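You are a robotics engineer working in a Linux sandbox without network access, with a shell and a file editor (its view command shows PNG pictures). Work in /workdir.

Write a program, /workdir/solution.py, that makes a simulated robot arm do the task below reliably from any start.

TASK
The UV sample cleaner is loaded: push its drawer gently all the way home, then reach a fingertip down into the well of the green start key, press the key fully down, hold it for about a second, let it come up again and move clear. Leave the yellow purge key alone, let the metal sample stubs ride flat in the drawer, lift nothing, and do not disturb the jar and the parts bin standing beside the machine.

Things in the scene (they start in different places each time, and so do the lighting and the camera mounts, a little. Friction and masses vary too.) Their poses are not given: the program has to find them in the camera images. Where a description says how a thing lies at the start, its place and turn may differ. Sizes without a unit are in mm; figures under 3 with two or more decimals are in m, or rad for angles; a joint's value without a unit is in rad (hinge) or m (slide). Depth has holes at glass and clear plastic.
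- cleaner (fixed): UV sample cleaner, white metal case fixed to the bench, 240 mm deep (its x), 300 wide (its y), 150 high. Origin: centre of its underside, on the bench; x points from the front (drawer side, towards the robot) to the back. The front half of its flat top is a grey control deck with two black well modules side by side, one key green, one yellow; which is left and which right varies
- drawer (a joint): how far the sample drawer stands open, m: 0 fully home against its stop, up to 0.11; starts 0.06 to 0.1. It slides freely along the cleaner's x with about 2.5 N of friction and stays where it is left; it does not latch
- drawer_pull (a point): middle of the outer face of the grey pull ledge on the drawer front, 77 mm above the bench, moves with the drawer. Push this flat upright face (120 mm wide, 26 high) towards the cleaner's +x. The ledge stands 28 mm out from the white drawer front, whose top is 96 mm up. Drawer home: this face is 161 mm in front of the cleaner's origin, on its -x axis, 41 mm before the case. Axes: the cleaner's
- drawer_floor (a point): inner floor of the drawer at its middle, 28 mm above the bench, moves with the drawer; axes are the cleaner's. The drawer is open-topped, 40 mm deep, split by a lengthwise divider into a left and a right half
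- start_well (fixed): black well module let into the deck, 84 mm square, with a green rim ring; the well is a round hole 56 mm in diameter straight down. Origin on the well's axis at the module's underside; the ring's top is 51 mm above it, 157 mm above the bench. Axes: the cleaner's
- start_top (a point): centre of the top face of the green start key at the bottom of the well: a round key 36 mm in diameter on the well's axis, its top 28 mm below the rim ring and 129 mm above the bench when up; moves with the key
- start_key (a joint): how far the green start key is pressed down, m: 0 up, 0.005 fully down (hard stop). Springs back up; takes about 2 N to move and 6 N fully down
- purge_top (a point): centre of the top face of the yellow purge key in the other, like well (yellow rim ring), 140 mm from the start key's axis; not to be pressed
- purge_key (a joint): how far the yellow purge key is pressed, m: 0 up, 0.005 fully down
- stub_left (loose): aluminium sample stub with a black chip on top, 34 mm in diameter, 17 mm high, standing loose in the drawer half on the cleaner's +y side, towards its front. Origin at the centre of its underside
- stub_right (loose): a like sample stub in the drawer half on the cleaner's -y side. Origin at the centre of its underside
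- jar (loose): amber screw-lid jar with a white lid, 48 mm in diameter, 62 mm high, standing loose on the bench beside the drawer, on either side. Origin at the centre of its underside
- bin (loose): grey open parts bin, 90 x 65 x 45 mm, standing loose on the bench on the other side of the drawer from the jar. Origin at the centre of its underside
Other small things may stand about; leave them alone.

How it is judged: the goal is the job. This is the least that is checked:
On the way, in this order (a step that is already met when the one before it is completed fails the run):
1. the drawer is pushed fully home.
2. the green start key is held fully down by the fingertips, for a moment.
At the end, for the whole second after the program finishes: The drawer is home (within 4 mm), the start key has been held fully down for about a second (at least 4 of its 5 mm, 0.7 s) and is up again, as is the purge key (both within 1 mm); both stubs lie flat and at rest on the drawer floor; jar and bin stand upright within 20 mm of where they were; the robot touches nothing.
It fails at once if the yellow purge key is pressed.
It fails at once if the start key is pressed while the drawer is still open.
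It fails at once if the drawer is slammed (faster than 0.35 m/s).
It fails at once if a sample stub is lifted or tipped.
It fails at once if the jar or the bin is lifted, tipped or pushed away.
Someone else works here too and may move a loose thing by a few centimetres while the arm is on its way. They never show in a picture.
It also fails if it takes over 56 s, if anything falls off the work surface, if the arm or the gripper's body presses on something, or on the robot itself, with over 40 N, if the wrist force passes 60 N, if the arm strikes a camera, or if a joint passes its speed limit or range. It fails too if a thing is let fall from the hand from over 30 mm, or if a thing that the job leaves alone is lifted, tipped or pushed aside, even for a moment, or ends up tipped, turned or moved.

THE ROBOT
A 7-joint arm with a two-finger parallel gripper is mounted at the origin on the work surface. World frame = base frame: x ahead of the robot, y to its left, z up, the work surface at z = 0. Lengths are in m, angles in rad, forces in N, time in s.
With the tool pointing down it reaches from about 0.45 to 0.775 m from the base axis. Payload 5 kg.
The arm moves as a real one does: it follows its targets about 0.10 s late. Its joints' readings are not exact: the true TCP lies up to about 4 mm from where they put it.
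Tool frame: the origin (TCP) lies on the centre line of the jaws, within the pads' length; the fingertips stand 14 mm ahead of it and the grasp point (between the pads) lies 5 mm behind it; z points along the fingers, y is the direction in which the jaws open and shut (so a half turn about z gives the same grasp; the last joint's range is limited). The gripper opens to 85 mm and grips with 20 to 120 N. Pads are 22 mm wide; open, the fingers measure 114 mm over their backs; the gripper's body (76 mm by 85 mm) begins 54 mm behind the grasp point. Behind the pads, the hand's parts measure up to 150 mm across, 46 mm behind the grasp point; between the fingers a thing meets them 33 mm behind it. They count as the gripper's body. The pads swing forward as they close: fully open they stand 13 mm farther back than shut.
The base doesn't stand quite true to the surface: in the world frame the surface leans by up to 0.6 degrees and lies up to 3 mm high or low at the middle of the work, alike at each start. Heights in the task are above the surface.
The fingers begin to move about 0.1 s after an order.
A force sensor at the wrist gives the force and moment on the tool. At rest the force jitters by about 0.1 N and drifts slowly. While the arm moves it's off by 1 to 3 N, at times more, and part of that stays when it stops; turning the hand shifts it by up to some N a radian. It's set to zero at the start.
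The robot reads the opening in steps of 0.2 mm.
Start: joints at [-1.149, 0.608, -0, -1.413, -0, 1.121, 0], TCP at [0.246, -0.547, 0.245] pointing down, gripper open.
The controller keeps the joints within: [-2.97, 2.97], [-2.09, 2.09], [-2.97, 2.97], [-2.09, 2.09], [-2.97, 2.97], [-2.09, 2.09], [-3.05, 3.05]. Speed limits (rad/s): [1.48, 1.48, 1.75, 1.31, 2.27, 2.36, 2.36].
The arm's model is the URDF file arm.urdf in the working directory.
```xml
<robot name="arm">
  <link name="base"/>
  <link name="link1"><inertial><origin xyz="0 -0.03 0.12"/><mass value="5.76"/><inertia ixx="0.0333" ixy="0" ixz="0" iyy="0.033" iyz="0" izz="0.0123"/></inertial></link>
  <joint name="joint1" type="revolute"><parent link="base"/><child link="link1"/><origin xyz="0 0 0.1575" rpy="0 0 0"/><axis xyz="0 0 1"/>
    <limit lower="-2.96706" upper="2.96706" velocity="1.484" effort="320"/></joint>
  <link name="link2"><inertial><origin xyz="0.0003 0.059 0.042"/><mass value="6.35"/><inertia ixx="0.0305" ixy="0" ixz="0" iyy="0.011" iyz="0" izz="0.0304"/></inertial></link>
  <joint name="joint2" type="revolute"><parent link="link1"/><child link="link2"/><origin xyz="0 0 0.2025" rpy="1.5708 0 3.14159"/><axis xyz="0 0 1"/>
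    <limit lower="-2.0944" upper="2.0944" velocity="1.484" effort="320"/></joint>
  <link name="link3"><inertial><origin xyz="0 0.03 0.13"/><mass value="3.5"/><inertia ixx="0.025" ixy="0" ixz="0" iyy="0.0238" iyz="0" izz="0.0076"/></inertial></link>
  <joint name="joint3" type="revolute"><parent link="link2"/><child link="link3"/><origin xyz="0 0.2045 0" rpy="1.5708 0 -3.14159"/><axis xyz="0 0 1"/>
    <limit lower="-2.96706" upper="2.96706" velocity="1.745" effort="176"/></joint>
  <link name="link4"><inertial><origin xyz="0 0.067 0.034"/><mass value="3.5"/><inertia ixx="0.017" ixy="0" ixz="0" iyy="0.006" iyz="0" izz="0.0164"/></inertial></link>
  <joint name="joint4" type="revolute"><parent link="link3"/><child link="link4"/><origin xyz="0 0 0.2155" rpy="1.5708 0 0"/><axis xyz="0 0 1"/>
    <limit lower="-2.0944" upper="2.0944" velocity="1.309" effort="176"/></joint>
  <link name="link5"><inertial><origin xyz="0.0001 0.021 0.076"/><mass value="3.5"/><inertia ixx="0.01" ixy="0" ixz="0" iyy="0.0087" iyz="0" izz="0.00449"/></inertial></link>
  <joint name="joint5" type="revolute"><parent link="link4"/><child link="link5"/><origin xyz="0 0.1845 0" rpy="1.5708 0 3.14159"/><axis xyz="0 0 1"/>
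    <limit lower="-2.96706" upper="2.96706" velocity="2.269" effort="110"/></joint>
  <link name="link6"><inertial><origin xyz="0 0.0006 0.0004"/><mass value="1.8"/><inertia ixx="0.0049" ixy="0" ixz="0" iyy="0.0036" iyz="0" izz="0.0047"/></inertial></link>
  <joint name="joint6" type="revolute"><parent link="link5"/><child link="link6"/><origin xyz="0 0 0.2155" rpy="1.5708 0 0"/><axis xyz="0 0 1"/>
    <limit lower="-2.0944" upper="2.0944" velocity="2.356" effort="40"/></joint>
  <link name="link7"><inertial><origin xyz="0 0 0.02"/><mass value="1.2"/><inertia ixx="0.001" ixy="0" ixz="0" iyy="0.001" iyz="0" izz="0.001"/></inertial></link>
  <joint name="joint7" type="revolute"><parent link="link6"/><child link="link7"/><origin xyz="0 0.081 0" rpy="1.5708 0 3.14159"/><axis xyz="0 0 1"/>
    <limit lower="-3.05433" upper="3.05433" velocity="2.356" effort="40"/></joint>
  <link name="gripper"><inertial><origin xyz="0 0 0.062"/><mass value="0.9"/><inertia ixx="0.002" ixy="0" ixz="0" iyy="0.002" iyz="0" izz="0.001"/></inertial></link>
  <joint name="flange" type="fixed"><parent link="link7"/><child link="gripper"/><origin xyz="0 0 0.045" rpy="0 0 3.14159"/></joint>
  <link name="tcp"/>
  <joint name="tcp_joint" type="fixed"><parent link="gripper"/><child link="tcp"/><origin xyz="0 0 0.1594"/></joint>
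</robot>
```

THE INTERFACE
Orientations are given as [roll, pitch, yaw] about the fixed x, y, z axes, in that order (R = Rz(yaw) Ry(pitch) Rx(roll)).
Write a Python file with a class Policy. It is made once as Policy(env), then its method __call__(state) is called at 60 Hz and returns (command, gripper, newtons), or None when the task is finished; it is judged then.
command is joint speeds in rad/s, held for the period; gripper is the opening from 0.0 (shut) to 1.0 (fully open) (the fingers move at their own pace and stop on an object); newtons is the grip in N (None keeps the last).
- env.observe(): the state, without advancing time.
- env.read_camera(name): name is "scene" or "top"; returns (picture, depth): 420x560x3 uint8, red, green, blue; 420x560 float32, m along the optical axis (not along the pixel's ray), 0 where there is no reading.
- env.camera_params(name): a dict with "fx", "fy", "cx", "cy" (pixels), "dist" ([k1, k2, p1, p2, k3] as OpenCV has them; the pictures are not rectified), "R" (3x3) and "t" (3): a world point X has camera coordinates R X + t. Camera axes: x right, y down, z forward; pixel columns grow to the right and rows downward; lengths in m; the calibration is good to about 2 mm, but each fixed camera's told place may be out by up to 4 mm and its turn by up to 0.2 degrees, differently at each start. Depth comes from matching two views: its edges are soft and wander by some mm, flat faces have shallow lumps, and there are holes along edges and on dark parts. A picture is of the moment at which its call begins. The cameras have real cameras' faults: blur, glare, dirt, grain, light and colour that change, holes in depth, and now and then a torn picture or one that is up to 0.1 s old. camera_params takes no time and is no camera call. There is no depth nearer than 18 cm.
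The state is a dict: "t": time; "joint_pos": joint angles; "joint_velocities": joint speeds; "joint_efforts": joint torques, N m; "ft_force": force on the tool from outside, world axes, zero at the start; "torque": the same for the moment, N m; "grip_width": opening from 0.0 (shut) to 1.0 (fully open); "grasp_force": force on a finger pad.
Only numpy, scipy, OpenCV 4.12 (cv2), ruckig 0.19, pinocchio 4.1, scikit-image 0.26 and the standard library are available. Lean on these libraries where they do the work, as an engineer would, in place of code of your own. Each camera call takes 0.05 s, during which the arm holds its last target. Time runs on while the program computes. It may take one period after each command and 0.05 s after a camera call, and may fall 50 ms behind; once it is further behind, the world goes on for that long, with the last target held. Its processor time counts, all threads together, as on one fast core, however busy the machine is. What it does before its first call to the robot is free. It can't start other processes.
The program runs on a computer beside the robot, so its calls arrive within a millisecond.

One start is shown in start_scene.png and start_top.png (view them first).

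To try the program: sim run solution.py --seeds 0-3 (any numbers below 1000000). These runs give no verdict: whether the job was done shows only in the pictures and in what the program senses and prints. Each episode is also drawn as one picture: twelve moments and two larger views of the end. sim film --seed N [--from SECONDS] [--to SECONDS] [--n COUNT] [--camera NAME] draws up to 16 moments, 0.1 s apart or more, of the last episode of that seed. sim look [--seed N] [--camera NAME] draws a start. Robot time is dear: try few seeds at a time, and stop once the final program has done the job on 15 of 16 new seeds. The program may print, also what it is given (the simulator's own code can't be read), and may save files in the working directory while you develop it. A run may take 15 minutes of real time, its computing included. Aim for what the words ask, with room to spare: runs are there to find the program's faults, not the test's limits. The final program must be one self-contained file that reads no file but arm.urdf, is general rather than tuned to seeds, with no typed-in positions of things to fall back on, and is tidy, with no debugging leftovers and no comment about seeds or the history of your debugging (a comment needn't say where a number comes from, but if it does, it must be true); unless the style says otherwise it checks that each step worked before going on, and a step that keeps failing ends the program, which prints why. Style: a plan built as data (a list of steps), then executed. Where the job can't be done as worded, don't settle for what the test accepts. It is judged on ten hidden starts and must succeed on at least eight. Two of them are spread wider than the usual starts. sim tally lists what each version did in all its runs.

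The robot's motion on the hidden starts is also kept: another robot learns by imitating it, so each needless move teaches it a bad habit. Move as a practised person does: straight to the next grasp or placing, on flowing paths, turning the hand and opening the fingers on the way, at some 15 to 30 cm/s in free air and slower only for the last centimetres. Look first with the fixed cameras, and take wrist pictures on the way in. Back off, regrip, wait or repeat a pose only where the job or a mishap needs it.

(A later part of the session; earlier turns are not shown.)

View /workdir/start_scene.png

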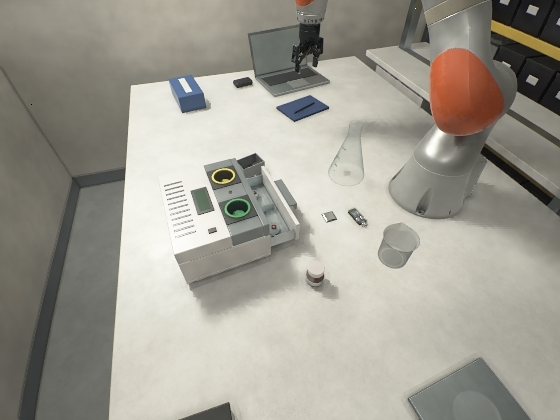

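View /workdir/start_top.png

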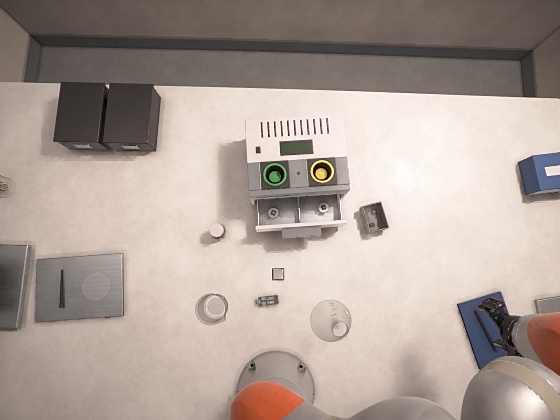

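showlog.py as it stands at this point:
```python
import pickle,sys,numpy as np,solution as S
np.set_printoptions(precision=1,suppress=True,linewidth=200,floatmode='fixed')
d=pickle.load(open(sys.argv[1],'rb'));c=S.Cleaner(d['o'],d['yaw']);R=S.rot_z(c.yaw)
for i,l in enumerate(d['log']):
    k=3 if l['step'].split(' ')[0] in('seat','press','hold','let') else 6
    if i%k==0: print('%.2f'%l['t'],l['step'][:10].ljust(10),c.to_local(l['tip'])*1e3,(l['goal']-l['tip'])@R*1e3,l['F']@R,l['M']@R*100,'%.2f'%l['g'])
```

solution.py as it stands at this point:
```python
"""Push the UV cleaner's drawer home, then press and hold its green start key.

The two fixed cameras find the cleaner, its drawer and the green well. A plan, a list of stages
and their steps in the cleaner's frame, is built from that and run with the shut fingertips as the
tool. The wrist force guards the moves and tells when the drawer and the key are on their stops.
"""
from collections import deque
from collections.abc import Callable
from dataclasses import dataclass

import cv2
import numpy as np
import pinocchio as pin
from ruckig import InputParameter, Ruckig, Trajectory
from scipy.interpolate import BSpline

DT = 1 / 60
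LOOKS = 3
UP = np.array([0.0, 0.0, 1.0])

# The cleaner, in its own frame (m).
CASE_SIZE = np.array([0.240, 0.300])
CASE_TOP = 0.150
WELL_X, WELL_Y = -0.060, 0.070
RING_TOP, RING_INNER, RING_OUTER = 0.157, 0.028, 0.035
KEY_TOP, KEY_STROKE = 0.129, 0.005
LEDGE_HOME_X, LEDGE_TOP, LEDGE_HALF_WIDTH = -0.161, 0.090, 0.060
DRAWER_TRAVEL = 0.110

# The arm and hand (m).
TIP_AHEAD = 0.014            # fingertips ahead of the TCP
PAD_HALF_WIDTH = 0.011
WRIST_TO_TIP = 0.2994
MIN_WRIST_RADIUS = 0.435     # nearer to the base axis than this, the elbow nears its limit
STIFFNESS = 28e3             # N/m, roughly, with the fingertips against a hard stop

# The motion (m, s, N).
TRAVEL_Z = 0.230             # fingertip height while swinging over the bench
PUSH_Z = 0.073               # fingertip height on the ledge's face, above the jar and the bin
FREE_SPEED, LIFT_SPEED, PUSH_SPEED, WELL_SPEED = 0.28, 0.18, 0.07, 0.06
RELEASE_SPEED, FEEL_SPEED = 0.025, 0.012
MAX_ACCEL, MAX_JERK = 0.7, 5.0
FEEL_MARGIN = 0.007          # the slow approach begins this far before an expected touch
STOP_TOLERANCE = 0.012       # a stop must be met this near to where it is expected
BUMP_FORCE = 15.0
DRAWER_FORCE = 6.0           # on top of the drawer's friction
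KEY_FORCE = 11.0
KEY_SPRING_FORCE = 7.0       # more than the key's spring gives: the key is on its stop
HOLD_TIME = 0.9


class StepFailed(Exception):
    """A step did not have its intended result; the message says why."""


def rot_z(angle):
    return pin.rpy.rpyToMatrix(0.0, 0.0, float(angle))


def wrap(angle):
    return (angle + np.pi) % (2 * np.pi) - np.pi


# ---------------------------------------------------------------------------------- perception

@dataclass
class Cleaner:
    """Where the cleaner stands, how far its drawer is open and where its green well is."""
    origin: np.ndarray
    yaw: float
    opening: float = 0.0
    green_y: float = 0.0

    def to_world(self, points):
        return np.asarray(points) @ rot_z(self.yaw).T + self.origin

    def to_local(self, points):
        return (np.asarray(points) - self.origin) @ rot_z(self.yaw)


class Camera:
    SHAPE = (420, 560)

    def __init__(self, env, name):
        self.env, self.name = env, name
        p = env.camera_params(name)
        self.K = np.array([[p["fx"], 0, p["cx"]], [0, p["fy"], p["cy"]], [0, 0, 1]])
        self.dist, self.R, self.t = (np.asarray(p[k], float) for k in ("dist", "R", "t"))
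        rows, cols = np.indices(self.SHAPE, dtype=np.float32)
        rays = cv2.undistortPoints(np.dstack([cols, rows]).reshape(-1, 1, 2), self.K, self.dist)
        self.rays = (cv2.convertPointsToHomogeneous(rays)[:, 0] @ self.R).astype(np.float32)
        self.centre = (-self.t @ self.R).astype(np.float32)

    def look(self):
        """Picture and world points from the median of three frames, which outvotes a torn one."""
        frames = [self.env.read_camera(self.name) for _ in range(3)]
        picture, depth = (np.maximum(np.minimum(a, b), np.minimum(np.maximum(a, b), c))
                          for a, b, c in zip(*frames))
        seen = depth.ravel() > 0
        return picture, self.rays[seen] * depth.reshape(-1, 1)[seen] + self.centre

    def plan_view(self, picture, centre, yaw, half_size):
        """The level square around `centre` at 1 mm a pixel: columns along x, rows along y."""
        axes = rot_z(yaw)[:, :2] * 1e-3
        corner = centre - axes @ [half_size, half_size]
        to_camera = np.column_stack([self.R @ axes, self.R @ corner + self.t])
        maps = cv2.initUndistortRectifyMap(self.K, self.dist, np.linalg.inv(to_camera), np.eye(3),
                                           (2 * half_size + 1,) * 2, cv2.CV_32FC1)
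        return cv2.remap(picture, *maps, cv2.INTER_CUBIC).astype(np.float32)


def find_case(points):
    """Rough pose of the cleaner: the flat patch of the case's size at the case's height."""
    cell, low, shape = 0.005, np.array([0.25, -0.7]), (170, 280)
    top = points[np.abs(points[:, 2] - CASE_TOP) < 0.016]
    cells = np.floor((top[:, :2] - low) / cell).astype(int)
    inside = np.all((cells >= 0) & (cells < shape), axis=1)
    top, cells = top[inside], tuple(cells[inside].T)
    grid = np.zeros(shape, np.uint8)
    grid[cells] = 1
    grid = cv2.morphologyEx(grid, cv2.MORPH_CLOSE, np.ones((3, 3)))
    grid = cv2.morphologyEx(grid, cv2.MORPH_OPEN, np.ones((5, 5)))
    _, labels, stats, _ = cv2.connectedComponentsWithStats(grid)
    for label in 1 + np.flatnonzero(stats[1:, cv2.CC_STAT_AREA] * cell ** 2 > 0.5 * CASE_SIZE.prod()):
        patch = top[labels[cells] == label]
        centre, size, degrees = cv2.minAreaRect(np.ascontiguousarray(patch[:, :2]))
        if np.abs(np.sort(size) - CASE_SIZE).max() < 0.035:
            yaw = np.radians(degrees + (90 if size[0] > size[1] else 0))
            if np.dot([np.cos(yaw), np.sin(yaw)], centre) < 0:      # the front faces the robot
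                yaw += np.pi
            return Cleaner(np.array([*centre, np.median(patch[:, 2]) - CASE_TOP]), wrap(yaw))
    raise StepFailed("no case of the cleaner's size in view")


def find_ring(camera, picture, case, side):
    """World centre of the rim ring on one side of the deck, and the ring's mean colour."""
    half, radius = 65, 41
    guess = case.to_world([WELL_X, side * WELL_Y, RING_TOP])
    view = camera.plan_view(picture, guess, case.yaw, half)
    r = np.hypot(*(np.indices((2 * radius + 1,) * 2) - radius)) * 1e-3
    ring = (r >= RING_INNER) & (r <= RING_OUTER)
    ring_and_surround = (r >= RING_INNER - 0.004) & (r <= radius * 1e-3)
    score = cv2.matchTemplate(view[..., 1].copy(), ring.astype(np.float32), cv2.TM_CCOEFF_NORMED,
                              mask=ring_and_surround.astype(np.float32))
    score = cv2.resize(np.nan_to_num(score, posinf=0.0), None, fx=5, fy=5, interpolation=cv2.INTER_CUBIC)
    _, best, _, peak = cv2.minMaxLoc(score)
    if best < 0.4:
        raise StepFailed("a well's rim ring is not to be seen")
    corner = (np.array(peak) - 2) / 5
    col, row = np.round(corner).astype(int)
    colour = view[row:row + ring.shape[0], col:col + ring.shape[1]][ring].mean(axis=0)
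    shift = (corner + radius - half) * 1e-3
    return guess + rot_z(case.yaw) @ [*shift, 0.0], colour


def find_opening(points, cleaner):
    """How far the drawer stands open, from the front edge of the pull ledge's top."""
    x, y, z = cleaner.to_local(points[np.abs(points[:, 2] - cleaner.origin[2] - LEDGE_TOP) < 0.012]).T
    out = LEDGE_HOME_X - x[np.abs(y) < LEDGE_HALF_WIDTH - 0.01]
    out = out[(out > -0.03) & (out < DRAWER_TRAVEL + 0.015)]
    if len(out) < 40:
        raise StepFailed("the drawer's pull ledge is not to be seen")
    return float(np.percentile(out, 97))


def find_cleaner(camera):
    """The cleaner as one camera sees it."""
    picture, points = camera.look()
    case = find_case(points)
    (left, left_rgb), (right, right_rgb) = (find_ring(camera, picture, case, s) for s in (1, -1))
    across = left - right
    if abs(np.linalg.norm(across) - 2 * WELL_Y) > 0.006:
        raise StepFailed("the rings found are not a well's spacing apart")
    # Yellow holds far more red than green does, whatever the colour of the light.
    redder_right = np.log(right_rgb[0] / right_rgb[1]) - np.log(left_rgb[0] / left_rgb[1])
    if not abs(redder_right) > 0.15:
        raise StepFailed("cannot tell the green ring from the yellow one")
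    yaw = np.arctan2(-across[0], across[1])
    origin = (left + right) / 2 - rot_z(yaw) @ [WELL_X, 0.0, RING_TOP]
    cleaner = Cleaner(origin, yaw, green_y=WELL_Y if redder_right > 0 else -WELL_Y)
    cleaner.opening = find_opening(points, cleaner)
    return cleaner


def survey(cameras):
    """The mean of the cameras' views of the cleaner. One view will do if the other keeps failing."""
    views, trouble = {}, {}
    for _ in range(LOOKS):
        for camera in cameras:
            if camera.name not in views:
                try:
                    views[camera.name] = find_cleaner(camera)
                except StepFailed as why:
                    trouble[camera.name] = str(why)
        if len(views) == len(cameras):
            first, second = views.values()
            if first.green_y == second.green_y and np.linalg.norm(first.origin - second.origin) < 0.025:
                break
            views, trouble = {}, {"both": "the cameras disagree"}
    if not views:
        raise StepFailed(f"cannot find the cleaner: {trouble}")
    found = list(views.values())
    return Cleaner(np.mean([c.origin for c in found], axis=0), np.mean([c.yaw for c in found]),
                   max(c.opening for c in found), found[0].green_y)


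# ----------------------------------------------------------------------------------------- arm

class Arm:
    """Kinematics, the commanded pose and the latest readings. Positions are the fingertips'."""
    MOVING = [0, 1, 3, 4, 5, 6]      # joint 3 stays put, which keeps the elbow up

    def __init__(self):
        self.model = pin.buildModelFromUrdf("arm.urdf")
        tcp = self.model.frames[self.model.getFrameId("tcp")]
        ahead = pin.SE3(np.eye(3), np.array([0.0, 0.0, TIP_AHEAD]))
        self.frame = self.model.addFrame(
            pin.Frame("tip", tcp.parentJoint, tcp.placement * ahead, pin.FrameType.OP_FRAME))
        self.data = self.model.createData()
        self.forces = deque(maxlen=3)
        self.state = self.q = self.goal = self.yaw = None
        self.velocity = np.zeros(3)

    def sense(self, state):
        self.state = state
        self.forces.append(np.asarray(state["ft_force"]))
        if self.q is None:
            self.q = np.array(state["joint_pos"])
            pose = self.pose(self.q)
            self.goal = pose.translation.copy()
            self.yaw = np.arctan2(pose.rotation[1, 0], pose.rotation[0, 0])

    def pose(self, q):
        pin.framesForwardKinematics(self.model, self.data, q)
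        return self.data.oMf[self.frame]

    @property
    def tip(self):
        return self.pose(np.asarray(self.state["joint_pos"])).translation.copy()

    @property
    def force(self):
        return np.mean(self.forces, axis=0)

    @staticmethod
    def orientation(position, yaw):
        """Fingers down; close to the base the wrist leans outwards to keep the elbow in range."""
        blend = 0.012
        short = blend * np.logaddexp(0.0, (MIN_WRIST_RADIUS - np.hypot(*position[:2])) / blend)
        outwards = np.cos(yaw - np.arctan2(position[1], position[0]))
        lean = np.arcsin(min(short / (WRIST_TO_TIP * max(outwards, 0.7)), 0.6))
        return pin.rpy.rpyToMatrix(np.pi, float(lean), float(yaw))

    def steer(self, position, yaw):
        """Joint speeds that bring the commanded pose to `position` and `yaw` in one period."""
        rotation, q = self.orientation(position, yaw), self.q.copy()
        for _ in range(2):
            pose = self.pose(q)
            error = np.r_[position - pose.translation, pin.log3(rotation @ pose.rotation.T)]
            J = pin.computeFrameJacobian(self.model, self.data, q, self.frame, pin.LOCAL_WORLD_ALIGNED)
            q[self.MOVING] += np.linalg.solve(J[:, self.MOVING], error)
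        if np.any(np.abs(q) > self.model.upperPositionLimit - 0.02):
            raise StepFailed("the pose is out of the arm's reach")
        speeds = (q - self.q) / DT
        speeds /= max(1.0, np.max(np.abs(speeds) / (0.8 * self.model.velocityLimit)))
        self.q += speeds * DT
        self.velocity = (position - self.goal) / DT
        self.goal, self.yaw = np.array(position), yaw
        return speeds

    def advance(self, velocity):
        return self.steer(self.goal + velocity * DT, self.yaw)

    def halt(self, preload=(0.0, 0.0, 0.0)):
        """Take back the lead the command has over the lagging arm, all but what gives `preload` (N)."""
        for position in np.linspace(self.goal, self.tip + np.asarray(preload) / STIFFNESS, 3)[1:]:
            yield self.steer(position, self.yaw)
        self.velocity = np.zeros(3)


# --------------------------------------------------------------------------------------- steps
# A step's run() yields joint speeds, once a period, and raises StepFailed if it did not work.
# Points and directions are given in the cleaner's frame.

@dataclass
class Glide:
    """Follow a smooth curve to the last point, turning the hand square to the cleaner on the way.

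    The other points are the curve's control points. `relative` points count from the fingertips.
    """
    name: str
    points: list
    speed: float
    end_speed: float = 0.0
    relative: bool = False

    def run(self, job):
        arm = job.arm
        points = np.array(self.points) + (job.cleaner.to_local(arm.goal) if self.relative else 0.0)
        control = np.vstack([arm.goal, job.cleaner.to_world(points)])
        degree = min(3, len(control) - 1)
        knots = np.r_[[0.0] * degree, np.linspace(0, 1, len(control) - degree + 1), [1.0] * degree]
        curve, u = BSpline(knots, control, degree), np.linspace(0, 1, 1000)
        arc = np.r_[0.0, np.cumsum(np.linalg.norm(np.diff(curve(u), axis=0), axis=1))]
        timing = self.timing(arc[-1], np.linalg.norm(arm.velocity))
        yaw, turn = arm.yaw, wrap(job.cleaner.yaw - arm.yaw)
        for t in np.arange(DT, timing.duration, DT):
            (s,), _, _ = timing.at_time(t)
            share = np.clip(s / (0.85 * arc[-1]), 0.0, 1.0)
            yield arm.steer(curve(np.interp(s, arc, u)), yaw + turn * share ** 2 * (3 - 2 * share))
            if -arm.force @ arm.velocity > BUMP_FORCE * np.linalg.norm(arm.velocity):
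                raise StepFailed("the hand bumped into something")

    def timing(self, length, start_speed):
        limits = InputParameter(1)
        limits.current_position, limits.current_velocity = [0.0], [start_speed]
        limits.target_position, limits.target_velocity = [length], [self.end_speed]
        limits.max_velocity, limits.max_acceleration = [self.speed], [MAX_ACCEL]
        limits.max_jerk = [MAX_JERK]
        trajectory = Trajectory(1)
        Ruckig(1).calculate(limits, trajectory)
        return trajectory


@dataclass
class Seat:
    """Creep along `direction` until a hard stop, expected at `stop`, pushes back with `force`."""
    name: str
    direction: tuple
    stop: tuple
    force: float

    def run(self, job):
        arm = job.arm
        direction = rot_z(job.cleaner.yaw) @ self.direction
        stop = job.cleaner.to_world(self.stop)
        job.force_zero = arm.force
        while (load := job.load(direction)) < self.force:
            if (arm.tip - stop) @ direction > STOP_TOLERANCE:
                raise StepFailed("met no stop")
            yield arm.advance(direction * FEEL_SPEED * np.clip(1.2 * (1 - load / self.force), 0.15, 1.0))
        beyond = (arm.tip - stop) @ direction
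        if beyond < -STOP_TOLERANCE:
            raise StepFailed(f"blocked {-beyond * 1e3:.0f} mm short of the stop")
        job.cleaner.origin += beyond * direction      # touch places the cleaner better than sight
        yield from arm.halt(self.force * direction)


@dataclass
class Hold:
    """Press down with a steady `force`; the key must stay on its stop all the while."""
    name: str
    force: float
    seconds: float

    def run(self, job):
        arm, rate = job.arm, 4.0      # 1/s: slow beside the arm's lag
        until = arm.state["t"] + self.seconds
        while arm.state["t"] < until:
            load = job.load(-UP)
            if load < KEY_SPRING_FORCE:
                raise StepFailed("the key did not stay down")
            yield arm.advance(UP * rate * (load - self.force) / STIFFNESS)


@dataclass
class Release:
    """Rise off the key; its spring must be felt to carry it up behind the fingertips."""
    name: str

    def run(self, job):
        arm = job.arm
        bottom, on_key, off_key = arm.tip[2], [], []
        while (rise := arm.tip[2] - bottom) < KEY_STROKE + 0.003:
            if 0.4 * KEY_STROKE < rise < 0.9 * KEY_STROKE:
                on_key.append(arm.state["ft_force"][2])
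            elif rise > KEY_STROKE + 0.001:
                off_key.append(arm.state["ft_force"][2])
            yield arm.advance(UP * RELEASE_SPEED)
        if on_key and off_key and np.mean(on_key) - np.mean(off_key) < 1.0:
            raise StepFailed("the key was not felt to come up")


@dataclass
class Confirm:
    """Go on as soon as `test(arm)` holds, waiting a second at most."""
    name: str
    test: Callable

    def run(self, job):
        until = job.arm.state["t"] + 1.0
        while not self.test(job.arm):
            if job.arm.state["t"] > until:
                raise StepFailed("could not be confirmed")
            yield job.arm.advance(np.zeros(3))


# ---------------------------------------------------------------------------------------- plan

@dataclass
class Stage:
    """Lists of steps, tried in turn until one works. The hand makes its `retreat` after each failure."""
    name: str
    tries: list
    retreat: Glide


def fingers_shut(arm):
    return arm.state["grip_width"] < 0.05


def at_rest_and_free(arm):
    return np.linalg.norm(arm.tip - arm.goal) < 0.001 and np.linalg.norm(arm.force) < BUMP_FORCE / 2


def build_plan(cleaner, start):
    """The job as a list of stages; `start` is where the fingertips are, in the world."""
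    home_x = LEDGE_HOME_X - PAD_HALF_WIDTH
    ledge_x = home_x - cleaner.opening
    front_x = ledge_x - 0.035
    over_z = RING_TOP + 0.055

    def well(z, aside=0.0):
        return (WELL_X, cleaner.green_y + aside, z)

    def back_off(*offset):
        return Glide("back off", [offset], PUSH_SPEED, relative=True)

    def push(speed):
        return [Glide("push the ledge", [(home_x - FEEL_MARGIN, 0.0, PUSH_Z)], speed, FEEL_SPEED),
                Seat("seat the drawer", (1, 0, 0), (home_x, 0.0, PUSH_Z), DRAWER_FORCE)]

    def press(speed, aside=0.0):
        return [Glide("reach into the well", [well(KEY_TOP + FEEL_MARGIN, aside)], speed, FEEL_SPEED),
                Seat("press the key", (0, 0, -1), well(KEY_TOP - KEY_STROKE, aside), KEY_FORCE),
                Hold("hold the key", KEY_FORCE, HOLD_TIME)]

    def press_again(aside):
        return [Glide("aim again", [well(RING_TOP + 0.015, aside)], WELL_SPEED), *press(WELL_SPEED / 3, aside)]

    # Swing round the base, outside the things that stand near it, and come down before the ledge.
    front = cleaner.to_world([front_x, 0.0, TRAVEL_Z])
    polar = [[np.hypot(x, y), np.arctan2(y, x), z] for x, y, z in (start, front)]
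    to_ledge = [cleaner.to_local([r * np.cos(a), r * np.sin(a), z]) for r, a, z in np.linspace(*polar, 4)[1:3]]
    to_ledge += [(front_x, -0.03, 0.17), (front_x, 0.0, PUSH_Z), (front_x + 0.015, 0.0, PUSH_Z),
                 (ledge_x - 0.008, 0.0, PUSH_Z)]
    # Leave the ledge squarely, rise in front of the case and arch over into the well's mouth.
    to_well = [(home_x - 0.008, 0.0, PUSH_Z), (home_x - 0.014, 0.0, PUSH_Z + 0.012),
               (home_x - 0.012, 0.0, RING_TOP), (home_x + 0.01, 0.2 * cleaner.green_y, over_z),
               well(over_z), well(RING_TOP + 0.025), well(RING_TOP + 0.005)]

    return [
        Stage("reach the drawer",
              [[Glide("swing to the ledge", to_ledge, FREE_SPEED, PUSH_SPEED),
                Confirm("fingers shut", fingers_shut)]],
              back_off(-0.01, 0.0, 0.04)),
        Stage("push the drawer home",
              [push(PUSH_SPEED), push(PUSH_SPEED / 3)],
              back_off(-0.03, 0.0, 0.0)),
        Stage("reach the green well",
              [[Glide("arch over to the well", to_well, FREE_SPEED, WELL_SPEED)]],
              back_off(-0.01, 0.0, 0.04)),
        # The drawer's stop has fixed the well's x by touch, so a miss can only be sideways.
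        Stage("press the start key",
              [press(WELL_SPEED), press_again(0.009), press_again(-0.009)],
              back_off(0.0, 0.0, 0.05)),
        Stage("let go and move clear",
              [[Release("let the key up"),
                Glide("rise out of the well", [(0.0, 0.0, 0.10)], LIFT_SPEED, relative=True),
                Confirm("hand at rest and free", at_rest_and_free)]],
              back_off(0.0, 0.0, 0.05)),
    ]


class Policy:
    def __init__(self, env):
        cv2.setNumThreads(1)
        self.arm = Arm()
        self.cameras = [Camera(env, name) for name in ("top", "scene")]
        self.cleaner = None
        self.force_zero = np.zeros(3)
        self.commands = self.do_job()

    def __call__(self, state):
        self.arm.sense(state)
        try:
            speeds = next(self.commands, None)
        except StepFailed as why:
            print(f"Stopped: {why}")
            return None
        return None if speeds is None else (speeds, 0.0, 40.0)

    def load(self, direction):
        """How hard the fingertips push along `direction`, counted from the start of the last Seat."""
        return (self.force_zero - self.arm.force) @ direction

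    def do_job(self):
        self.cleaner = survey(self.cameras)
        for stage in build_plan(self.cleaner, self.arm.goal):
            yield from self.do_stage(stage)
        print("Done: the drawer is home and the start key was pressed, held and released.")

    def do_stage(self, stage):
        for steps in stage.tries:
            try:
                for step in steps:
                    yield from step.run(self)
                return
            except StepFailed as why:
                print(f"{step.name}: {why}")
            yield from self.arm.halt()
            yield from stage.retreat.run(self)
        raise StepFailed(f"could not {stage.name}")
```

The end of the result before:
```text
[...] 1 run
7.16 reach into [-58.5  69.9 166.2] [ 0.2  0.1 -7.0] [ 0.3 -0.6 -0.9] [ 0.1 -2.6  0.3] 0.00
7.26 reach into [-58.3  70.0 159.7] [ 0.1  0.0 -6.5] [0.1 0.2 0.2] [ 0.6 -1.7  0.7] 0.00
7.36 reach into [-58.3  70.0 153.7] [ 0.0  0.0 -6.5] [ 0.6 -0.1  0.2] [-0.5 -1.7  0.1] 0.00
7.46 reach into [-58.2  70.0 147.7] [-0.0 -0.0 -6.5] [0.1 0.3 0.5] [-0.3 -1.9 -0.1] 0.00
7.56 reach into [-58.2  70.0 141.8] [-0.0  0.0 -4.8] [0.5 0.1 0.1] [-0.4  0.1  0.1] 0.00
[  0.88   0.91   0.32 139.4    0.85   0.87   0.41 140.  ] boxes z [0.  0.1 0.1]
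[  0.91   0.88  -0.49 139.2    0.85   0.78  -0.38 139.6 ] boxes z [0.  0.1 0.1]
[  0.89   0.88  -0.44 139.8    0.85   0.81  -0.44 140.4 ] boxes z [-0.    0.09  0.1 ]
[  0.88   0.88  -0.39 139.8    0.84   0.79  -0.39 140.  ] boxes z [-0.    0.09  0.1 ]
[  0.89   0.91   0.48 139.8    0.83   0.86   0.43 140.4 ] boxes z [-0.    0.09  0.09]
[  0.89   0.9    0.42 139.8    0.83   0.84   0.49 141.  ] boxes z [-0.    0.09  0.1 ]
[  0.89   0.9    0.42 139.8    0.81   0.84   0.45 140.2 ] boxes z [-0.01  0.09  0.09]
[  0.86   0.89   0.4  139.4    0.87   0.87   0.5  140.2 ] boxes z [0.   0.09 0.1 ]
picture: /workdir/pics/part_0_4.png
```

```bash
cd /workdir; python - <<'E'
s=open('solution.py').read()
def rep(a,b):
    global s
    assert s.count(a)==1,a
    s=s.replace(a,b)
rep("0.28, 0.18, 0.07, 0.06","0.28, 0.18, 0.07, 0.028")
rep("BUMP_FORCE = 15.0\n","BUMP_FORCE, RIM_BUMP_FORCE = 15.0, 8.0\n")
rep("    relative: bool = False\n","    relative: bool = False\n    bump_force: float = BUMP_FORCE\n")
rep("> BUMP_FORCE * np.linalg","> self.bump_force * np.linalg")
rep('''    def press(speed, aside=0.0):
        return [Glide("reach into the well", [well(KEY_TOP + FEEL_MARGIN, aside)], speed, FEEL_SPEED),''','''    def press(aside=0.0):
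        return [Glide("reach into the well", [well(KEY_TOP + FEEL_MARGIN, aside)], WELL_SPEED, FEEL_SPEED,
                      bump_force=RIM_BUMP_FORCE),''')
rep('''[well(RING_TOP + 0.015, aside)], WELL_SPEED), *press(WELL_SPEED / 3, aside)]''','''[well(mouth_z, aside)], PUSH_SPEED), *press(aside)]''')
rep("press(WELL_SPEED), ","press(), ")
rep("    over_z = RING_TOP + 0.055\n","    over_z, mouth_z = RING_TOP + 0.055, RING_TOP + 0.006\n")
rep("well(RING_TOP + 0.005)]","well(mouth_z)]")
open('solution.py','w').write(s)
E
cat solution.py logtail.py > inject.py; cat >> inject.py <<'E'
_sv=survey
def survey(c):
    k=_sv(c); k.origin=k.to_world([0,0.020,0]); return k
E
sim run inject.py --seeds 5
```

View /workdir/pics/part_0_4.png

```text
seed 5: ran (17.73 s, 0.05 s of it while the program computed)
  peaks (forces smoothed over 0.04 s; joint_speed as a share of its limit): {'wrist_N': 40.48, 'joint_speed': 0.7}
  printed:
    top [676.3  -8.9   2.1] -5.4 58 0.07
    scene [679.   -8.6   2.5] -5.3 59 0.07
    reach into the well: the hand bumped into something
    reach into the well: the hand bumped into something
    let the key up: the key was not felt to come up
    Stopped: could not let go and move clear
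    data/log_1799213768889468276.pkl touch-vision [-0.5 -0.  -0.1]
    end opening -1.9
seed 5 drawn, picture: /workdir/pics/film_15_5.png
1 run
```

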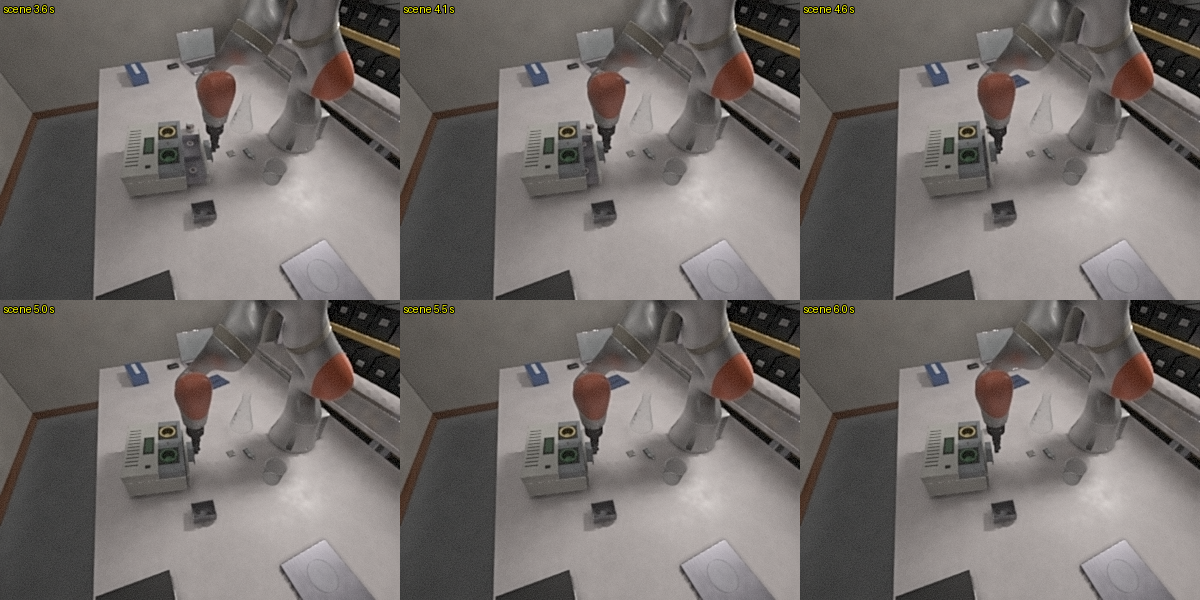

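```bash
cd /workdir; python showlog.py $(ls data/log*|tail -1) | awk '$1>6' | awk '!/hold/ || NR%5==0'
```

```text
6.05 arch over  [-117.9   38.2  209.2] [26.0 14.6 -0.7] [ 0.3 -1.3  1.3] [-3.2 -0.2  0.1] 0.00
6.15 arch over  [-93.7  51.6 208.4] [23.1 12.9 -8.1] [0.3 0.8 0.9] [-0.9 -2.4  1.7] 0.00
6.25 arch over  [-72.9  63.1 200.4] [ 11.2   6.3 -16.6] [2.2 1.2 1.8] [  5.2 -13.7   1.0] 0.00
6.35 arch over  [-63.1  68.6 185.3] [  2.5   1.3 -14.2] [ 1.8  0.2 -1.4] [ 3.2 -9.5  0.8] 0.00
6.45 arch over  [-61.0  69.8 172.6] [ 0.5  0.2 -7.6] [ 0.3 -0.3 -2.1] [ 0.3 -1.7  0.3] 0.00
6.55 reach into [-60.7  69.9 165.7] [ 0.2  0.1 -3.7] [ 0.1 -0.4 -1.1] [-1.6 -0.2  0.5] 0.00
6.65 reach into [-60.6  70.0 162.2] [ 0.0  0.0 -3.1] [0.5 0.1 0.2] [-2.9 -0.5  0.8] 0.00
6.75 reach into [-60.5  70.0 159.4] [-0.0  0.0 -3.1] [ 0.1 -1.0  0.1] [-1.5 -0.5  0.1] 0.00
6.85 reach into [-60.5  70.0 156.6] [-0.0  0.0 -3.0] [-0.8  0.4  9.5] [19.7 13.4  0.9] -0.00
6.95 back off   [-60.3  70.1 156.3] [-0.1 -0.1  0.3] [-8.6 -2.2 25.8] [-32.0 189.7   5.6] -0.00
7.05 back off   [-60.5  70.0 157.0] [0.0 0.0 3.0] [-0.7 -0.7 -0.2] [-9.4 10.4  0.9] -0.00
7.15 back off   [-60.5  70.0 159.9] [0.1 0.0 6.8] [-0.8 -0.2 -0.7] [-3.3 -0.4  1.3] 0.00
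7.25 back off   [-60.5  70.0 166.2] [0.0 0.0 7.5] [ 0.2 -0.7  0.4] [-2.2 -0.1  1.4] 0.00
7.35 back off   [-60.4  70.0 173.1] [-0.0  0.0  7.6] [-0.0 -0.2  0.3] [-2.8 -0.3  0.2] 0.00
7.45 back off   [-60.4  70.0 180.1] [-0.0  0.1  7.6] [ 0.1 -0.8 -0.0] [-2.6  0.4  0.3] 0.00
7.55 back off   [-60.4  70.0 187.1] [-0.0  0.1  7.6] [-0.8 -0.5  0.3] [-2.0 -0.0  0.4] 0.00
7.65 back off   [-60.4  70.0 194.1] [-0.0  0.0  7.5] [ 0.1 -0.3 -0.2] [-2.8 -0.3  1.1] 0.00
7.75 back off   [-60.4  70.0 200.9] [-0.1 -0.0  4.9] [-0.1  0.1 -0.0] [-2.7 -0.2  1.7] 0.00
7.85 aim again  [-60.4  70.1 205.2] [-0.1 -0.0  1.1] [ 0.0 -0.6  0.4] [-2.5 -1.1  1.9] 0.00
7.95 aim again  [-60.4  70.0 206.2] [-0.1  0.3 -1.2] [-0.1 -0.2  0.1] [-2.0  0.3  1.0] 0.00
8.05 aim again  [-60.4  70.4 204.8] [-0.1  1.1 -5.3] [ 0.6 -0.1  0.7] [-3.2 -0.2  1.2] 0.00
8.15 aim again  [-60.4  71.4 199.9] [-0.1  1.5 -7.2] [ 0.1 -0.8  0.2] [-1.5 -0.2 -0.6] 0.00
8.25 aim again  [-60.4  72.8 193.3] [-0.1  1.5 -7.5] [ 0.3  0.6 -0.0] [-1.5  0.1  0.9] 0.00
8.35 aim again  [-60.5  74.2 186.4] [-0.0  1.5 -7.4] [0.2 0.1 0.1] [-0.6 -0.9  0.3] 0.00
8.45 aim again  [-60.5  75.5 179.6] [-0.0  1.6 -7.5] [ 0.3  0.1 -0.2] [-1.7 -0.4 -0.3] 0.00
8.55 aim again  [-60.5  77.0 172.7] [-0.0  1.5 -6.9] [ 0.4  0.7 -0.2] [-0.8 -0.4  0.9] 0.00
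8.65 aim again  [-60.6  78.3 166.5] [ 0.0  0.7 -3.4] [ 0.4  0.3 -0.9] [-1.2 -0.8 -0.4] 0.00
8.75 reach into [-60.6  78.9 163.5] [ 0.1  0.1 -0.6] [ 0.4 -0.1 -0.4] [-1.7  0.6  0.6] 0.00
8.85 reach into [-60.6  79.0 162.8] [ 0.0  0.0 -1.9] [ 0.0 -0.3  0.5] [-1.9  0.6  1.3] 0.00
8.95 reach into [-60.5  79.0 161.0] [-0.0 -0.0 -2.9] [-0.0  0.1  0.5] [-1.5 -0.0  1.4] 0.00
9.05 reach into [-60.5  79.0 158.3] [-0.0  0.0 -3.0] [-0.2 -0.3  0.2] [-1.0 -0.0  1.4] 0.00
9.15 back off   [-60.4  79.0 156.3] [-0.1  0.0  0.2] [-13.6  -4.1  50.8] [-87.8 297.7  -0.2] 0.00
9.25 back off   [-60.5  79.0 156.8] [-0.0  0.0  1.0] [-4.3 -1.2  9.0] [-24.0  92.4  -0.3] 0.00
9.35 back off   [-60.5  79.0 158.1] [0.0 0.0 5.4] [ 0.4  0.3 -0.7] [-0.2 -1.0 -0.1] 0.00
9.45 back off   [-60.6  79.0 163.1] [0.1 0.0 7.4] [-0.4  0.1 -0.5] [-1.6 -0.5  1.3] 0.00
9.55 back off   [-60.5  79.0 169.8] [ 0.0 -0.0  7.6] [ 0.2 -0.3 -0.4] [-2.2 -1.0  0.9] 0.00
9.65 back off   [-60.5  79.0 176.8] [-0.0  0.0  7.6] [ 0.5 -0.5  0.4] [-1.0 -0.7 -0.3] 0.00
9.75 back off   [-60.5  79.0 183.8] [-0.0  0.0  7.6] [ 0.5 -0.6 -0.0] [-2.1 -1.4  0.4] 0.00
9.85 back off   [-60.5  79.0 190.8] [-0.0  0.0  7.6] [ 0.1 -0.4  0.2] [-1.6  0.2  0.8] 0.00
9.95 back off   [-60.5  79.0 197.8] [-0.0  0.0  6.7] [-0.7 -0.1 -0.1] [-2.3 -1.0  0.2] 0.00
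10.05 back off   [-60.4  79.0 203.8] [-0.1  0.0  2.7] [-0.2 -0.3  1.4] [-2.0 -1.7 -0.2] 0.00
10.15 aim again  [-60.4  79.0 206.2] [-0.1 -0.1  0.1] [ 0.1 -0.1  0.4] [-2.5 -2.1  0.6] 0.00
10.25 aim again  [-60.4  78.8 206.2] [-0.1 -1.2 -3.1] [ 0.0 -0.2  0.3] [-1.2 -1.2  0.3] 0.00
10.35 aim again  [-60.4  77.6 203.2] [-0.1 -2.6 -6.3] [-0.4  0.4  0.8] [-0.5 -1.3 -0.1] 0.00
10.45 aim again  [-60.5  75.2 197.4] [-0.0 -2.8 -6.9] [-0.7  0.3  0.2] [-0.3  0.1  0.2] 0.00
10.55 aim again  [-60.5  72.6 191.0] [-0.0 -2.9 -7.0] [-0.3  0.0  0.0] [-1.6 -0.3  0.8] 0.00
10.65 aim again  [-60.5  69.9 184.5] [-0.0 -2.9 -7.0] [-0.2  0.4 -0.4] [-1.3 -0.7  1.2] 0.00
10.75 aim again  [-60.5  67.2 178.0] [-0.0 -2.9 -7.0] [ 0.4  0.4 -0.1] [-1.9  1.2  0.6] 0.00
10.85 aim again  [-60.5  64.5 171.6] [-0.1 -2.6 -6.4] [ 0.0 -0.2 -0.2] [-1.4 -0.7  0.7] 0.00
10.95 aim again  [-60.5  62.1 165.9] [ 0.0 -1.1 -2.9] [-0.0 -0.2 -0.5] [-3.5 -0.0  0.6] 0.00
11.05 reach into [-60.6  61.1 163.4] [ 0.1 -0.1 -0.7] [ 0.1 -0.3 -0.1] [-3.3  0.0  0.0] 0.00
11.15 reach into [-60.5  61.0 162.6] [-0.0  0.0 -2.3] [ 0.2 -0.1  0.3] [-1.0  0.0  0.8] 0.00
11.25 reach into [-60.5  61.0 160.5] [-0.0  0.0 -3.0] [-0.0  0.1  0.1] [-2.1 -1.2  0.3] 0.00
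11.35 reach into [-60.5  61.0 157.8] [-0.0  0.0 -3.0] [ 0.2 -0.2  0.0] [-2.6 -0.3  1.3] 0.00
11.45 reach into [-60.5  61.0 155.0] [-0.0 -0.0 -3.0] [-0.4 -0.0  0.2] [-0.9 -0.8  0.1] 0.00
11.55 reach into [-60.5  61.0 152.2] [-0.0 -0.0 -3.0] [-0.1 -0.4  0.2] [-1.9 -1.0 -0.3] 0.00
11.65 reach into [-60.5  61.0 149.4] [-0.0 -0.0 -3.0] [ 0.3 -0.1  0.4] [-1.2  0.3 -0.2] 0.00
11.75 reach into [-60.5  61.0 146.6] [ 0.0 -0.0 -3.0] [-0.3 -0.5 -0.3] [-1.6  0.8  0.6] 0.00
11.85 reach into [-60.5  60.8 143.8] [-0.1  0.2 -3.1] [-0.1 -3.3  3.3] [-53.4   1.8   1.3] -0.00
11.95 reach into [-60.4  60.7 141.1] [-0.1  0.3 -3.2] [-0.2 -4.2  4.4] [-74.6   3.3   0.8] -0.00
12.05 reach into [-60.4  60.7 138.4] [-0.1  0.3 -2.4] [-0.0 -4.6  5.3] [-87.7   3.7   0.2] -0.00
12.10 press the  [-60.4  60.7 137.2] [-0.1  0.3 -1.8] [ 0.0 -4.8  5.5] [-91.4   2.6   0.1] -0.00
12.15 press the  [-60.4  60.6 136.4] [-0.2  0.4 -1.6] [-0.2 -5.2  6.1] [-95.8   3.5   0.6] -0.00
12.20 press the  [-60.4  60.6 135.7] [-0.1  0.4 -1.5] [-0.1 -5.6  6.2] [-98.2   6.0   0.7] -0.00
12.25 press the  [-60.4  60.6 135.1] [-0.2  0.4 -1.5] [-0.1 -5.4  6.2] [-101.2    6.9    0.8] -0.00
12.30 press the  [-60.4  60.5 134.6] [-0.2  0.5 -1.5] [-0.7 -5.5  6.4] [-103.1    7.5    1.4] -0.00
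12.35 press the  [-60.4  60.6 133.9] [-0.2  0.4 -1.5] [-0.5 -5.7  6.6] [-105.6    8.0    0.2] -0.00
12.40 press the  [-60.3  60.5 133.4] [-0.2  0.5 -1.6] [-0.4 -6.1  7.0] [-108.3    8.1    0.2] -0.00
12.45 press the  [-60.3  60.5 132.8] [-0.2  0.5 -1.5] [-0.5 -6.3  6.7] [-109.6    8.2    0.7] -0.00
12.50 press the  [-60.3  60.5 132.1] [-0.2  0.5 -1.5] [-0.5 -6.3  7.0] [-111.4    9.2    0.6] -0.00
12.55 press the  [-60.3  60.5 131.6] [-0.2  0.5 -1.6] [-0.6 -6.6  6.8] [-113.8   11.2    0.2] -0.00
12.60 press the  [-60.3  60.5 131.0] [-0.2  0.5 -1.5] [-0.7 -6.4  7.3] [-115.7   10.8    0.4] -0.00
12.65 press the  [-60.3  60.5 130.4] [-0.2  0.5 -1.6] [-0.6 -6.9  7.4] [-118.0   11.7    1.1] -0.00
12.70 press the  [-60.3  60.5 129.8] [-0.2  0.5 -1.6] [-0.6 -6.7  7.5] [-120.4   12.2    1.0] -0.00
12.75 press the  [-60.3  60.5 129.2] [-0.2  0.5 -1.5] [-0.5 -6.8  7.7] [-122.5   11.7    1.3] -0.00
12.80 press the  [-60.3  60.5 128.7] [-0.2  0.5 -1.5] [-1.2 -7.2 10.2] [-125.6   24.9    0.6] -0.00
12.85 press the  [-60.3  60.5 128.1] [-0.2  0.5 -1.3] [-1.4 -7.2 10.8] [-128.2   27.3    1.1] -0.00
12.90 press the  [-60.3  60.5 127.7] [-0.2  0.5 -1.2] [-1.8 -7.3 10.9] [-129.6   30.0    0.3] -0.00
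12.95 press the  [-60.3  60.5 127.3] [-0.2  0.5 -1.2] [-1.8 -7.6 11.5] [-132.2   33.3   -0.2] -0.00
13.00 press the  [-60.3  60.5 126.9] [-0.2  0.5 -1.1] [-2.1 -7.7 12.0] [-132.1   36.1    0.7] -0.00
13.05 press the  [-60.3  60.4 126.6] [-0.2  0.6 -1.0] [-2.1 -7.6 12.4] [-134.3   39.4   -0.6] -0.00
13.10 press the  [-60.3  60.4 126.3] [-0.2  0.6 -1.0] [-2.3 -7.4 12.7] [-135.6   41.4    0.3] -0.00
13.15 press the  [-60.3  60.4 126.0] [-0.3  0.6 -1.0] [-2.4 -7.6 13.0] [-136.4   42.6    0.4] -0.00
13.20 press the  [-60.3  60.4 125.8] [-0.2  0.6 -0.9] [-2.4 -7.7 13.0] [-137.2   44.6   -0.2] -0.00
13.25 press the  [-60.3  60.4 125.5] [-0.2  0.6 -0.9] [-2.5 -7.8 13.6] [-138.4   47.9    0.9] -0.00
13.30 press the  [-60.3  60.5 125.4] [-0.3  0.5 -0.9] [-2.6 -7.9 13.9] [-137.8   47.8    0.8] -0.00
13.35 press the  [-60.3  60.4 125.1] [-0.3  0.6 -0.8] [-2.6 -7.9 14.1] [-140.5   48.6   -0.6] -0.00
13.40 press the  [-60.3  60.4 125.0] [-0.2  0.6 -0.8] [-2.7 -8.0 14.4] [-140.6   49.6    0.4] -0.00
13.45 press the  [-60.3  60.4 124.8] [-0.2  0.6 -0.8] [-2.6 -8.1 14.6] [-140.7   51.1   -0.7] -0.00
13.50 press the  [-60.3  60.4 124.7] [-0.2  0.6 -0.7] [-2.7 -8.2 14.8] [-141.5   52.8   -0.1] -0.00
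13.55 press the  [-60.3  60.4 124.6] [-0.2  0.6 -0.7] [-2.9 -8.3 15.0] [-142.2   53.4   -0.7] -0.00
13.60 press the  [-60.3  60.4 124.5] [-0.3  0.6 -0.7] [-2.9 -8.1 15.0] [-142.0   55.2   -1.1] -0.00
13.65 press the  [-60.3  60.4 124.4] [-0.3  0.6 -0.7] [-2.9 -8.3 15.1] [-142.2   55.1    0.0] -0.00
13.70 press the  [-60.3  60.4 124.3] [-0.3  0.6 -0.7] [-2.9 -8.3 15.1] [-143.7   55.7    0.4] -0.00
13.75 press the  [-60.3  60.4 124.2] [-0.3  0.6 -0.7] [-2.8 -8.4 15.3] [-143.7   56.1    0.1] -0.00
13.80 press the  [-60.3  60.4 124.1] [-0.3  0.6 -0.7] [-3.0 -8.4 15.4] [-143.9   58.1   -0.7] -0.00
13.85 press the  [-60.3  60.4 124.0] [-0.3  0.6 -0.7] [-3.1 -8.3 15.6] [-144.6   57.6   -0.1] -0.00
13.90 press the  [-60.3  60.4 123.9] [-0.3  0.6 -0.7] [-3.3 -8.4 17.1] [-147.0   66.4   -0.2] -0.00
14.00 hold the k [-60.3  60.3 123.9] [ 0.0  0.1 -0.4] [-5.2 -4.7 15.5] [-70.8 105.3   2.5] -0.00
14.25 hold the k [-60.3  60.3 123.9] [ 0.0  0.1 -0.4] [-5.5 -3.1 14.7] [-40.6 110.6   2.2] -0.00
14.50 hold the k [-60.2  60.3 123.9] [-0.0  0.1 -0.5] [-5.5 -3.0 15.4] [-41.1 110.5   1.9] -0.00
14.75 hold the k [-60.2  60.2 123.9] [-0.0  0.2 -0.5] [-5.7 -3.1 16.0] [-41.3 113.3   2.0] -0.00
14.85 let the ke [-60.2  60.3 123.9] [-0.0  0.1 -0.1] [-5.7 -3.0 16.1] [-41.4 114.1   2.0] -0.00
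14.90 let the ke [-60.2  60.3 124.0] [-0.0  0.1  1.1] [-5.2 -3.1 13.6] [-41.6 104.0   1.9] -0.00
14.95 let the ke [-60.3  60.3 124.3] [0.0 0.1 2.0] [-1.5 -2.1  0.8] [-35.4  33.8   2.1] -0.00
15.00 let the ke [-60.3  60.3 125.1] [0.0 0.1 2.5] [-0.5 -1.3  0.0] [-29.0  15.2   0.2] -0.00
15.05 let the ke [-60.3  60.3 126.2] [0.1 0.1 2.7] [-0.8 -1.0 -0.2] [-25.2  16.1   1.0] -0.00
15.10 let the ke [-60.3  60.3 127.3] [0.1 0.1 2.7] [-0.7 -0.8 -0.8] [-22.6  14.8   1.5] -0.00
15.15 let the ke [-60.3  60.3 128.6] [0.1 0.1 2.8] [-0.6 -1.1 -1.3] [-25.2  11.5   1.5] -0.00
15.20 let the ke [-60.4  60.2 129.7] [0.1 0.1 2.8] [-1.1 -1.9 -1.7] [-32.1   7.5   0.8] -0.00
15.25 let the ke [-60.3  60.3 131.0] [0.1 0.1 2.8] [-1.0 -1.6 -1.2] [-26.0   6.6   0.5] -0.00
15.30 let the ke [-60.3  60.2 132.3] [0.0 0.1 1.2] [-0.6 -1.6 -1.7] [-24.3   6.6   1.1] -0.00
15.35 back off   [-60.3  60.3 133.4] [-0.0 -0.0 -1.1] [-0.6 -1.3  0.3] [-26.0  11.2   0.2] -0.00
15.45 back off   [-60.3  60.2 132.7] [-0.0  0.0  1.5] [-0.0 -0.6 -0.5] [-7.7 -0.3  0.7] -0.00
15.55 back off   [-60.4  60.2 134.4] [0.1 0.1 6.0] [-0.4 -0.2 -1.5] [-3.0 -0.4  0.6] -0.00
15.65 back off   [-60.4  60.2 139.9] [0.1 0.0 7.5] [ 0.1 -0.8 -0.3] [-2.6 -0.3  0.2] 0.00
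15.75 back off   [-60.3  60.2 146.8] [0.0 0.0 7.6] [-0.2  0.1 -0.7] [-2.2  0.6  1.3] 0.00
15.85 back off   [-60.3  60.2 153.7] [-0.0  0.0  7.6] [ 0.6 -0.8 -0.3] [-1.6 -0.1  0.3] 0.00
15.95 back off   [-60.3  60.2 160.7] [-0.0 -0.0  7.6] [-0.6 -0.2 -0.5] [-3.6  0.1  1.0] 0.00
16.05 back off   [-60.3  60.2 167.8] [-0.0  0.0  7.6] [-0.2 -0.3 -0.2] [-2.6 -0.7  0.8] 0.00
16.15 back off   [-60.3  60.2 174.7] [-0.0  0.0  6.2] [ 0.2 -0.8  0.6] [-2.7 -0.3  1.3] 0.00
16.25 back off   [-60.2  60.2 180.2] [-0.1 -0.0  2.1] [-0.1 -0.7  0.7] [-3.3 -2.0  1.2] 0.00
```

```bash
cd /workdir; python - <<'E'
s=open('solution.py').read()
def rep(a,b):
    global s
    assert s.count(a)==1,a
    s=s.replace(a,b)
rep('''    """Creep along `direction` until a hard stop, expected at `stop`, pushes back with `force`."""
''','''    """Creep along `direction` until a hard stop, expected at `stop`, pushes back with `force`.

    The hand gives way to forces across its path, so that it does not drag along the well's wall.
    """
''')
rep('''            yield arm.advance(direction * FEEL_SPEED * np.clip(1.2 * (1 - load / self.force), 0.15, 1.0))
''','''            speed = FEEL_SPEED * np.clip(1.2 * (1 - load / self.force), 0.15, 1.0)
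            across = arm.force - (arm.force @ direction) * direction
            yield arm.advance(direction * speed + GIVE * across)
''')
rep("HOLD_TIME = 0.9\n","HOLD_TIME = 0.9\nGIVE = 3e-4                  # m/s for each N across the path\n")
open('solution.py','w').write(s)
E
cat solution.py logtail.py > inject.py; cat >> inject.py <<'E'
_sv=survey
def survey(c):
    k=_sv(c); k.origin=k.to_world([0,-0.013,0]); return k
E
sim run inject.py --seeds 5;  python showlog.py $(ls data/log*|tail -1) | awk '/seat|reach into|press|let the/ && NR%2==0'
```

```text
seed 5: ran (12.33 s, 0.05 s of it while the program computed)
  peaks (forces smoothed over 0.04 s; joint_speed as a share of its limit): {'wrist_N': 18.36, 'joint_speed': 0.68}
  printed:
    top [676.3  -8.9   2.1] -5.4 58 0.07
    scene [679.   -8.6   2.5] -5.3 59 0.07
    Done: the drawer is home and the start key was pressed, held and released.
    data/log_1799213805860709555.pkl touch-vision [-0.8  0.  -0. ]
    end opening -3.2
seed 5 drawn, picture: /workdir/pics/film_16_5.png
1 run
4.20 seat the d [-180.6   -0.1   73.0] [2.1 0.1 0.1] [-2.1 -1.9  2.1] [-35.0  45.0  -0.4] 0.00
4.30 seat the d [-178.9   -0.1   73.0] [1.6 0.1 0.1] [-2.9 -1.5  1.5] [-26.4  50.5  -0.8] 0.00
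4.40 seat the d [-177.7   -0.1   73.0] [1.6 0.0 0.1] [-2.4 -0.9  0.1] [-16.3  53.0  -0.2] 0.00
4.50 seat the d [-176.5   -0.2   73.0] [1.6 0.0 0.1] [-2.8 -0.4 -0.5] [-9.6 52.6 -0.2] 0.00
4.60 seat the d [-175.2   -0.2   73.0] [1.5 0.1 0.1] [-2.5 -0.4 -0.1] [-8.2 52.0  0.7] 0.00
4.70 seat the d [-174.0   -0.2   73.0] [1.6 0.0 0.1] [-2.6 -0.4  0.1] [-6.0 53.1  1.6] 0.00
4.80 seat the d [-172.8   -0.2   73.0] [1.5 0.0 0.1] [-7.0 -0.4  1.9] [ -3.3 143.3   1.3] 0.00
6.55 reach into [-60.8  70.0 160.8] [ 0.0  0.0 -3.0] [ 0.0 -0.3 -0.3] [-1.3 -0.2  0.3] 0.00
6.75 reach into [-60.8  70.0 155.2] [-0.0  0.0 -3.1] [ 0.1 -1.0  0.1] [-1.4 -0.4  0.0] 0.00
6.95 reach into [-60.8  70.0 149.6] [-0.0  0.0 -3.0] [ 0.1  0.1 -0.6] [-0.9 -0.4 -0.2] 0.00
7.15 reach into [-60.8  70.0 144.0] [-0.0  0.0 -3.0] [-0.6 -0.2  0.1] [-2.8 -0.3  1.3] 0.00
7.35 reach into [-60.8  70.0 138.5] [-0.0  0.0 -2.3] [-0.1 -0.2  0.1] [-2.5  0.2  0.4] 0.00
7.45 press the  [-60.8  69.9 136.4] [ 0.0  0.0 -1.4] [-0.1 -0.5 -0.2] [-2.4  0.6  0.2] 0.00
7.55 press the  [-60.8  69.9 135.0] [-0.0  0.1 -1.3] [-0.4 -0.3  0.1] [-1.6  0.4  0.5] 0.00
7.65 press the  [-60.8  70.0 133.8] [-0.0  0.0 -1.3] [-0.0 -0.2 -0.1] [-2.3  0.1  1.1] 0.00
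7.75 press the  [-60.8  70.0 132.6] [-0.0 -0.0 -1.3] [-0.1 -0.1 -0.2] [-2.5 -0.0  1.8] 0.00
7.85 press the  [-60.8  70.0 131.4] [ 0.0 -0.0 -1.3] [-0.0 -0.5 -0.2] [-2.0 -0.5  1.9] 0.00
7.95 press the  [-60.8  69.9 130.2] [-0.0  0.0 -1.3] [ 0.0 -0.2 -0.1] [-1.2  0.6  1.0] 0.00
8.05 press the  [-60.8  69.9 129.0] [-0.0  0.0 -1.3] [-0.0 -0.3  2.0] [-8.2  7.0  1.0] 0.00
8.15 press the  [-60.7  69.9 127.9] [-0.0  0.0 -1.3] [-0.7 -0.8  2.8] [-10.8  14.5  -0.7] 0.00
8.25 press the  [-60.7  69.9 126.8] [-0.1  0.0 -1.3] [-0.8 -0.3  3.8] [-13.4  16.5   0.8] 0.00
8.35 press the  [-60.8  69.9 125.8] [-0.1  0.0 -1.2] [-0.7 -0.7  4.5] [-15.0  15.7   0.2] 0.00
8.45 press the  [-60.7  69.8 124.9] [-0.1  0.0 -1.1] [-0.7 -0.7  5.2] [-17.9  15.7  -0.6] 0.00
8.55 press the  [-60.7  69.8 124.1] [-0.1  0.0 -1.0] [-1.0 -0.9  9.0] [-25.4  21.0   0.7] 0.00
9.55 let the ke [-60.7  69.8 124.1] [ 0.0 -0.0  0.9] [-4.0 -1.0 10.8] [-22.1  84.1   0.7] 0.00
9.65 let the ke [-60.7  69.8 125.1] [0.0 0.0 2.4] [-1.6 -0.6  5.2] [-7.5 41.0 -0.6] 0.00
9.75 let the ke [-60.7  69.8 127.4] [0.0 0.0 2.6] [-1.4 -0.3  3.2] [-2.4 36.0 -0.2] -0.00
9.85 let the ke [-60.7  69.8 129.8] [0.0 0.0 2.6] [-0.2 -0.4  0.0] [-1.8  1.7  0.6] 0.00
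```

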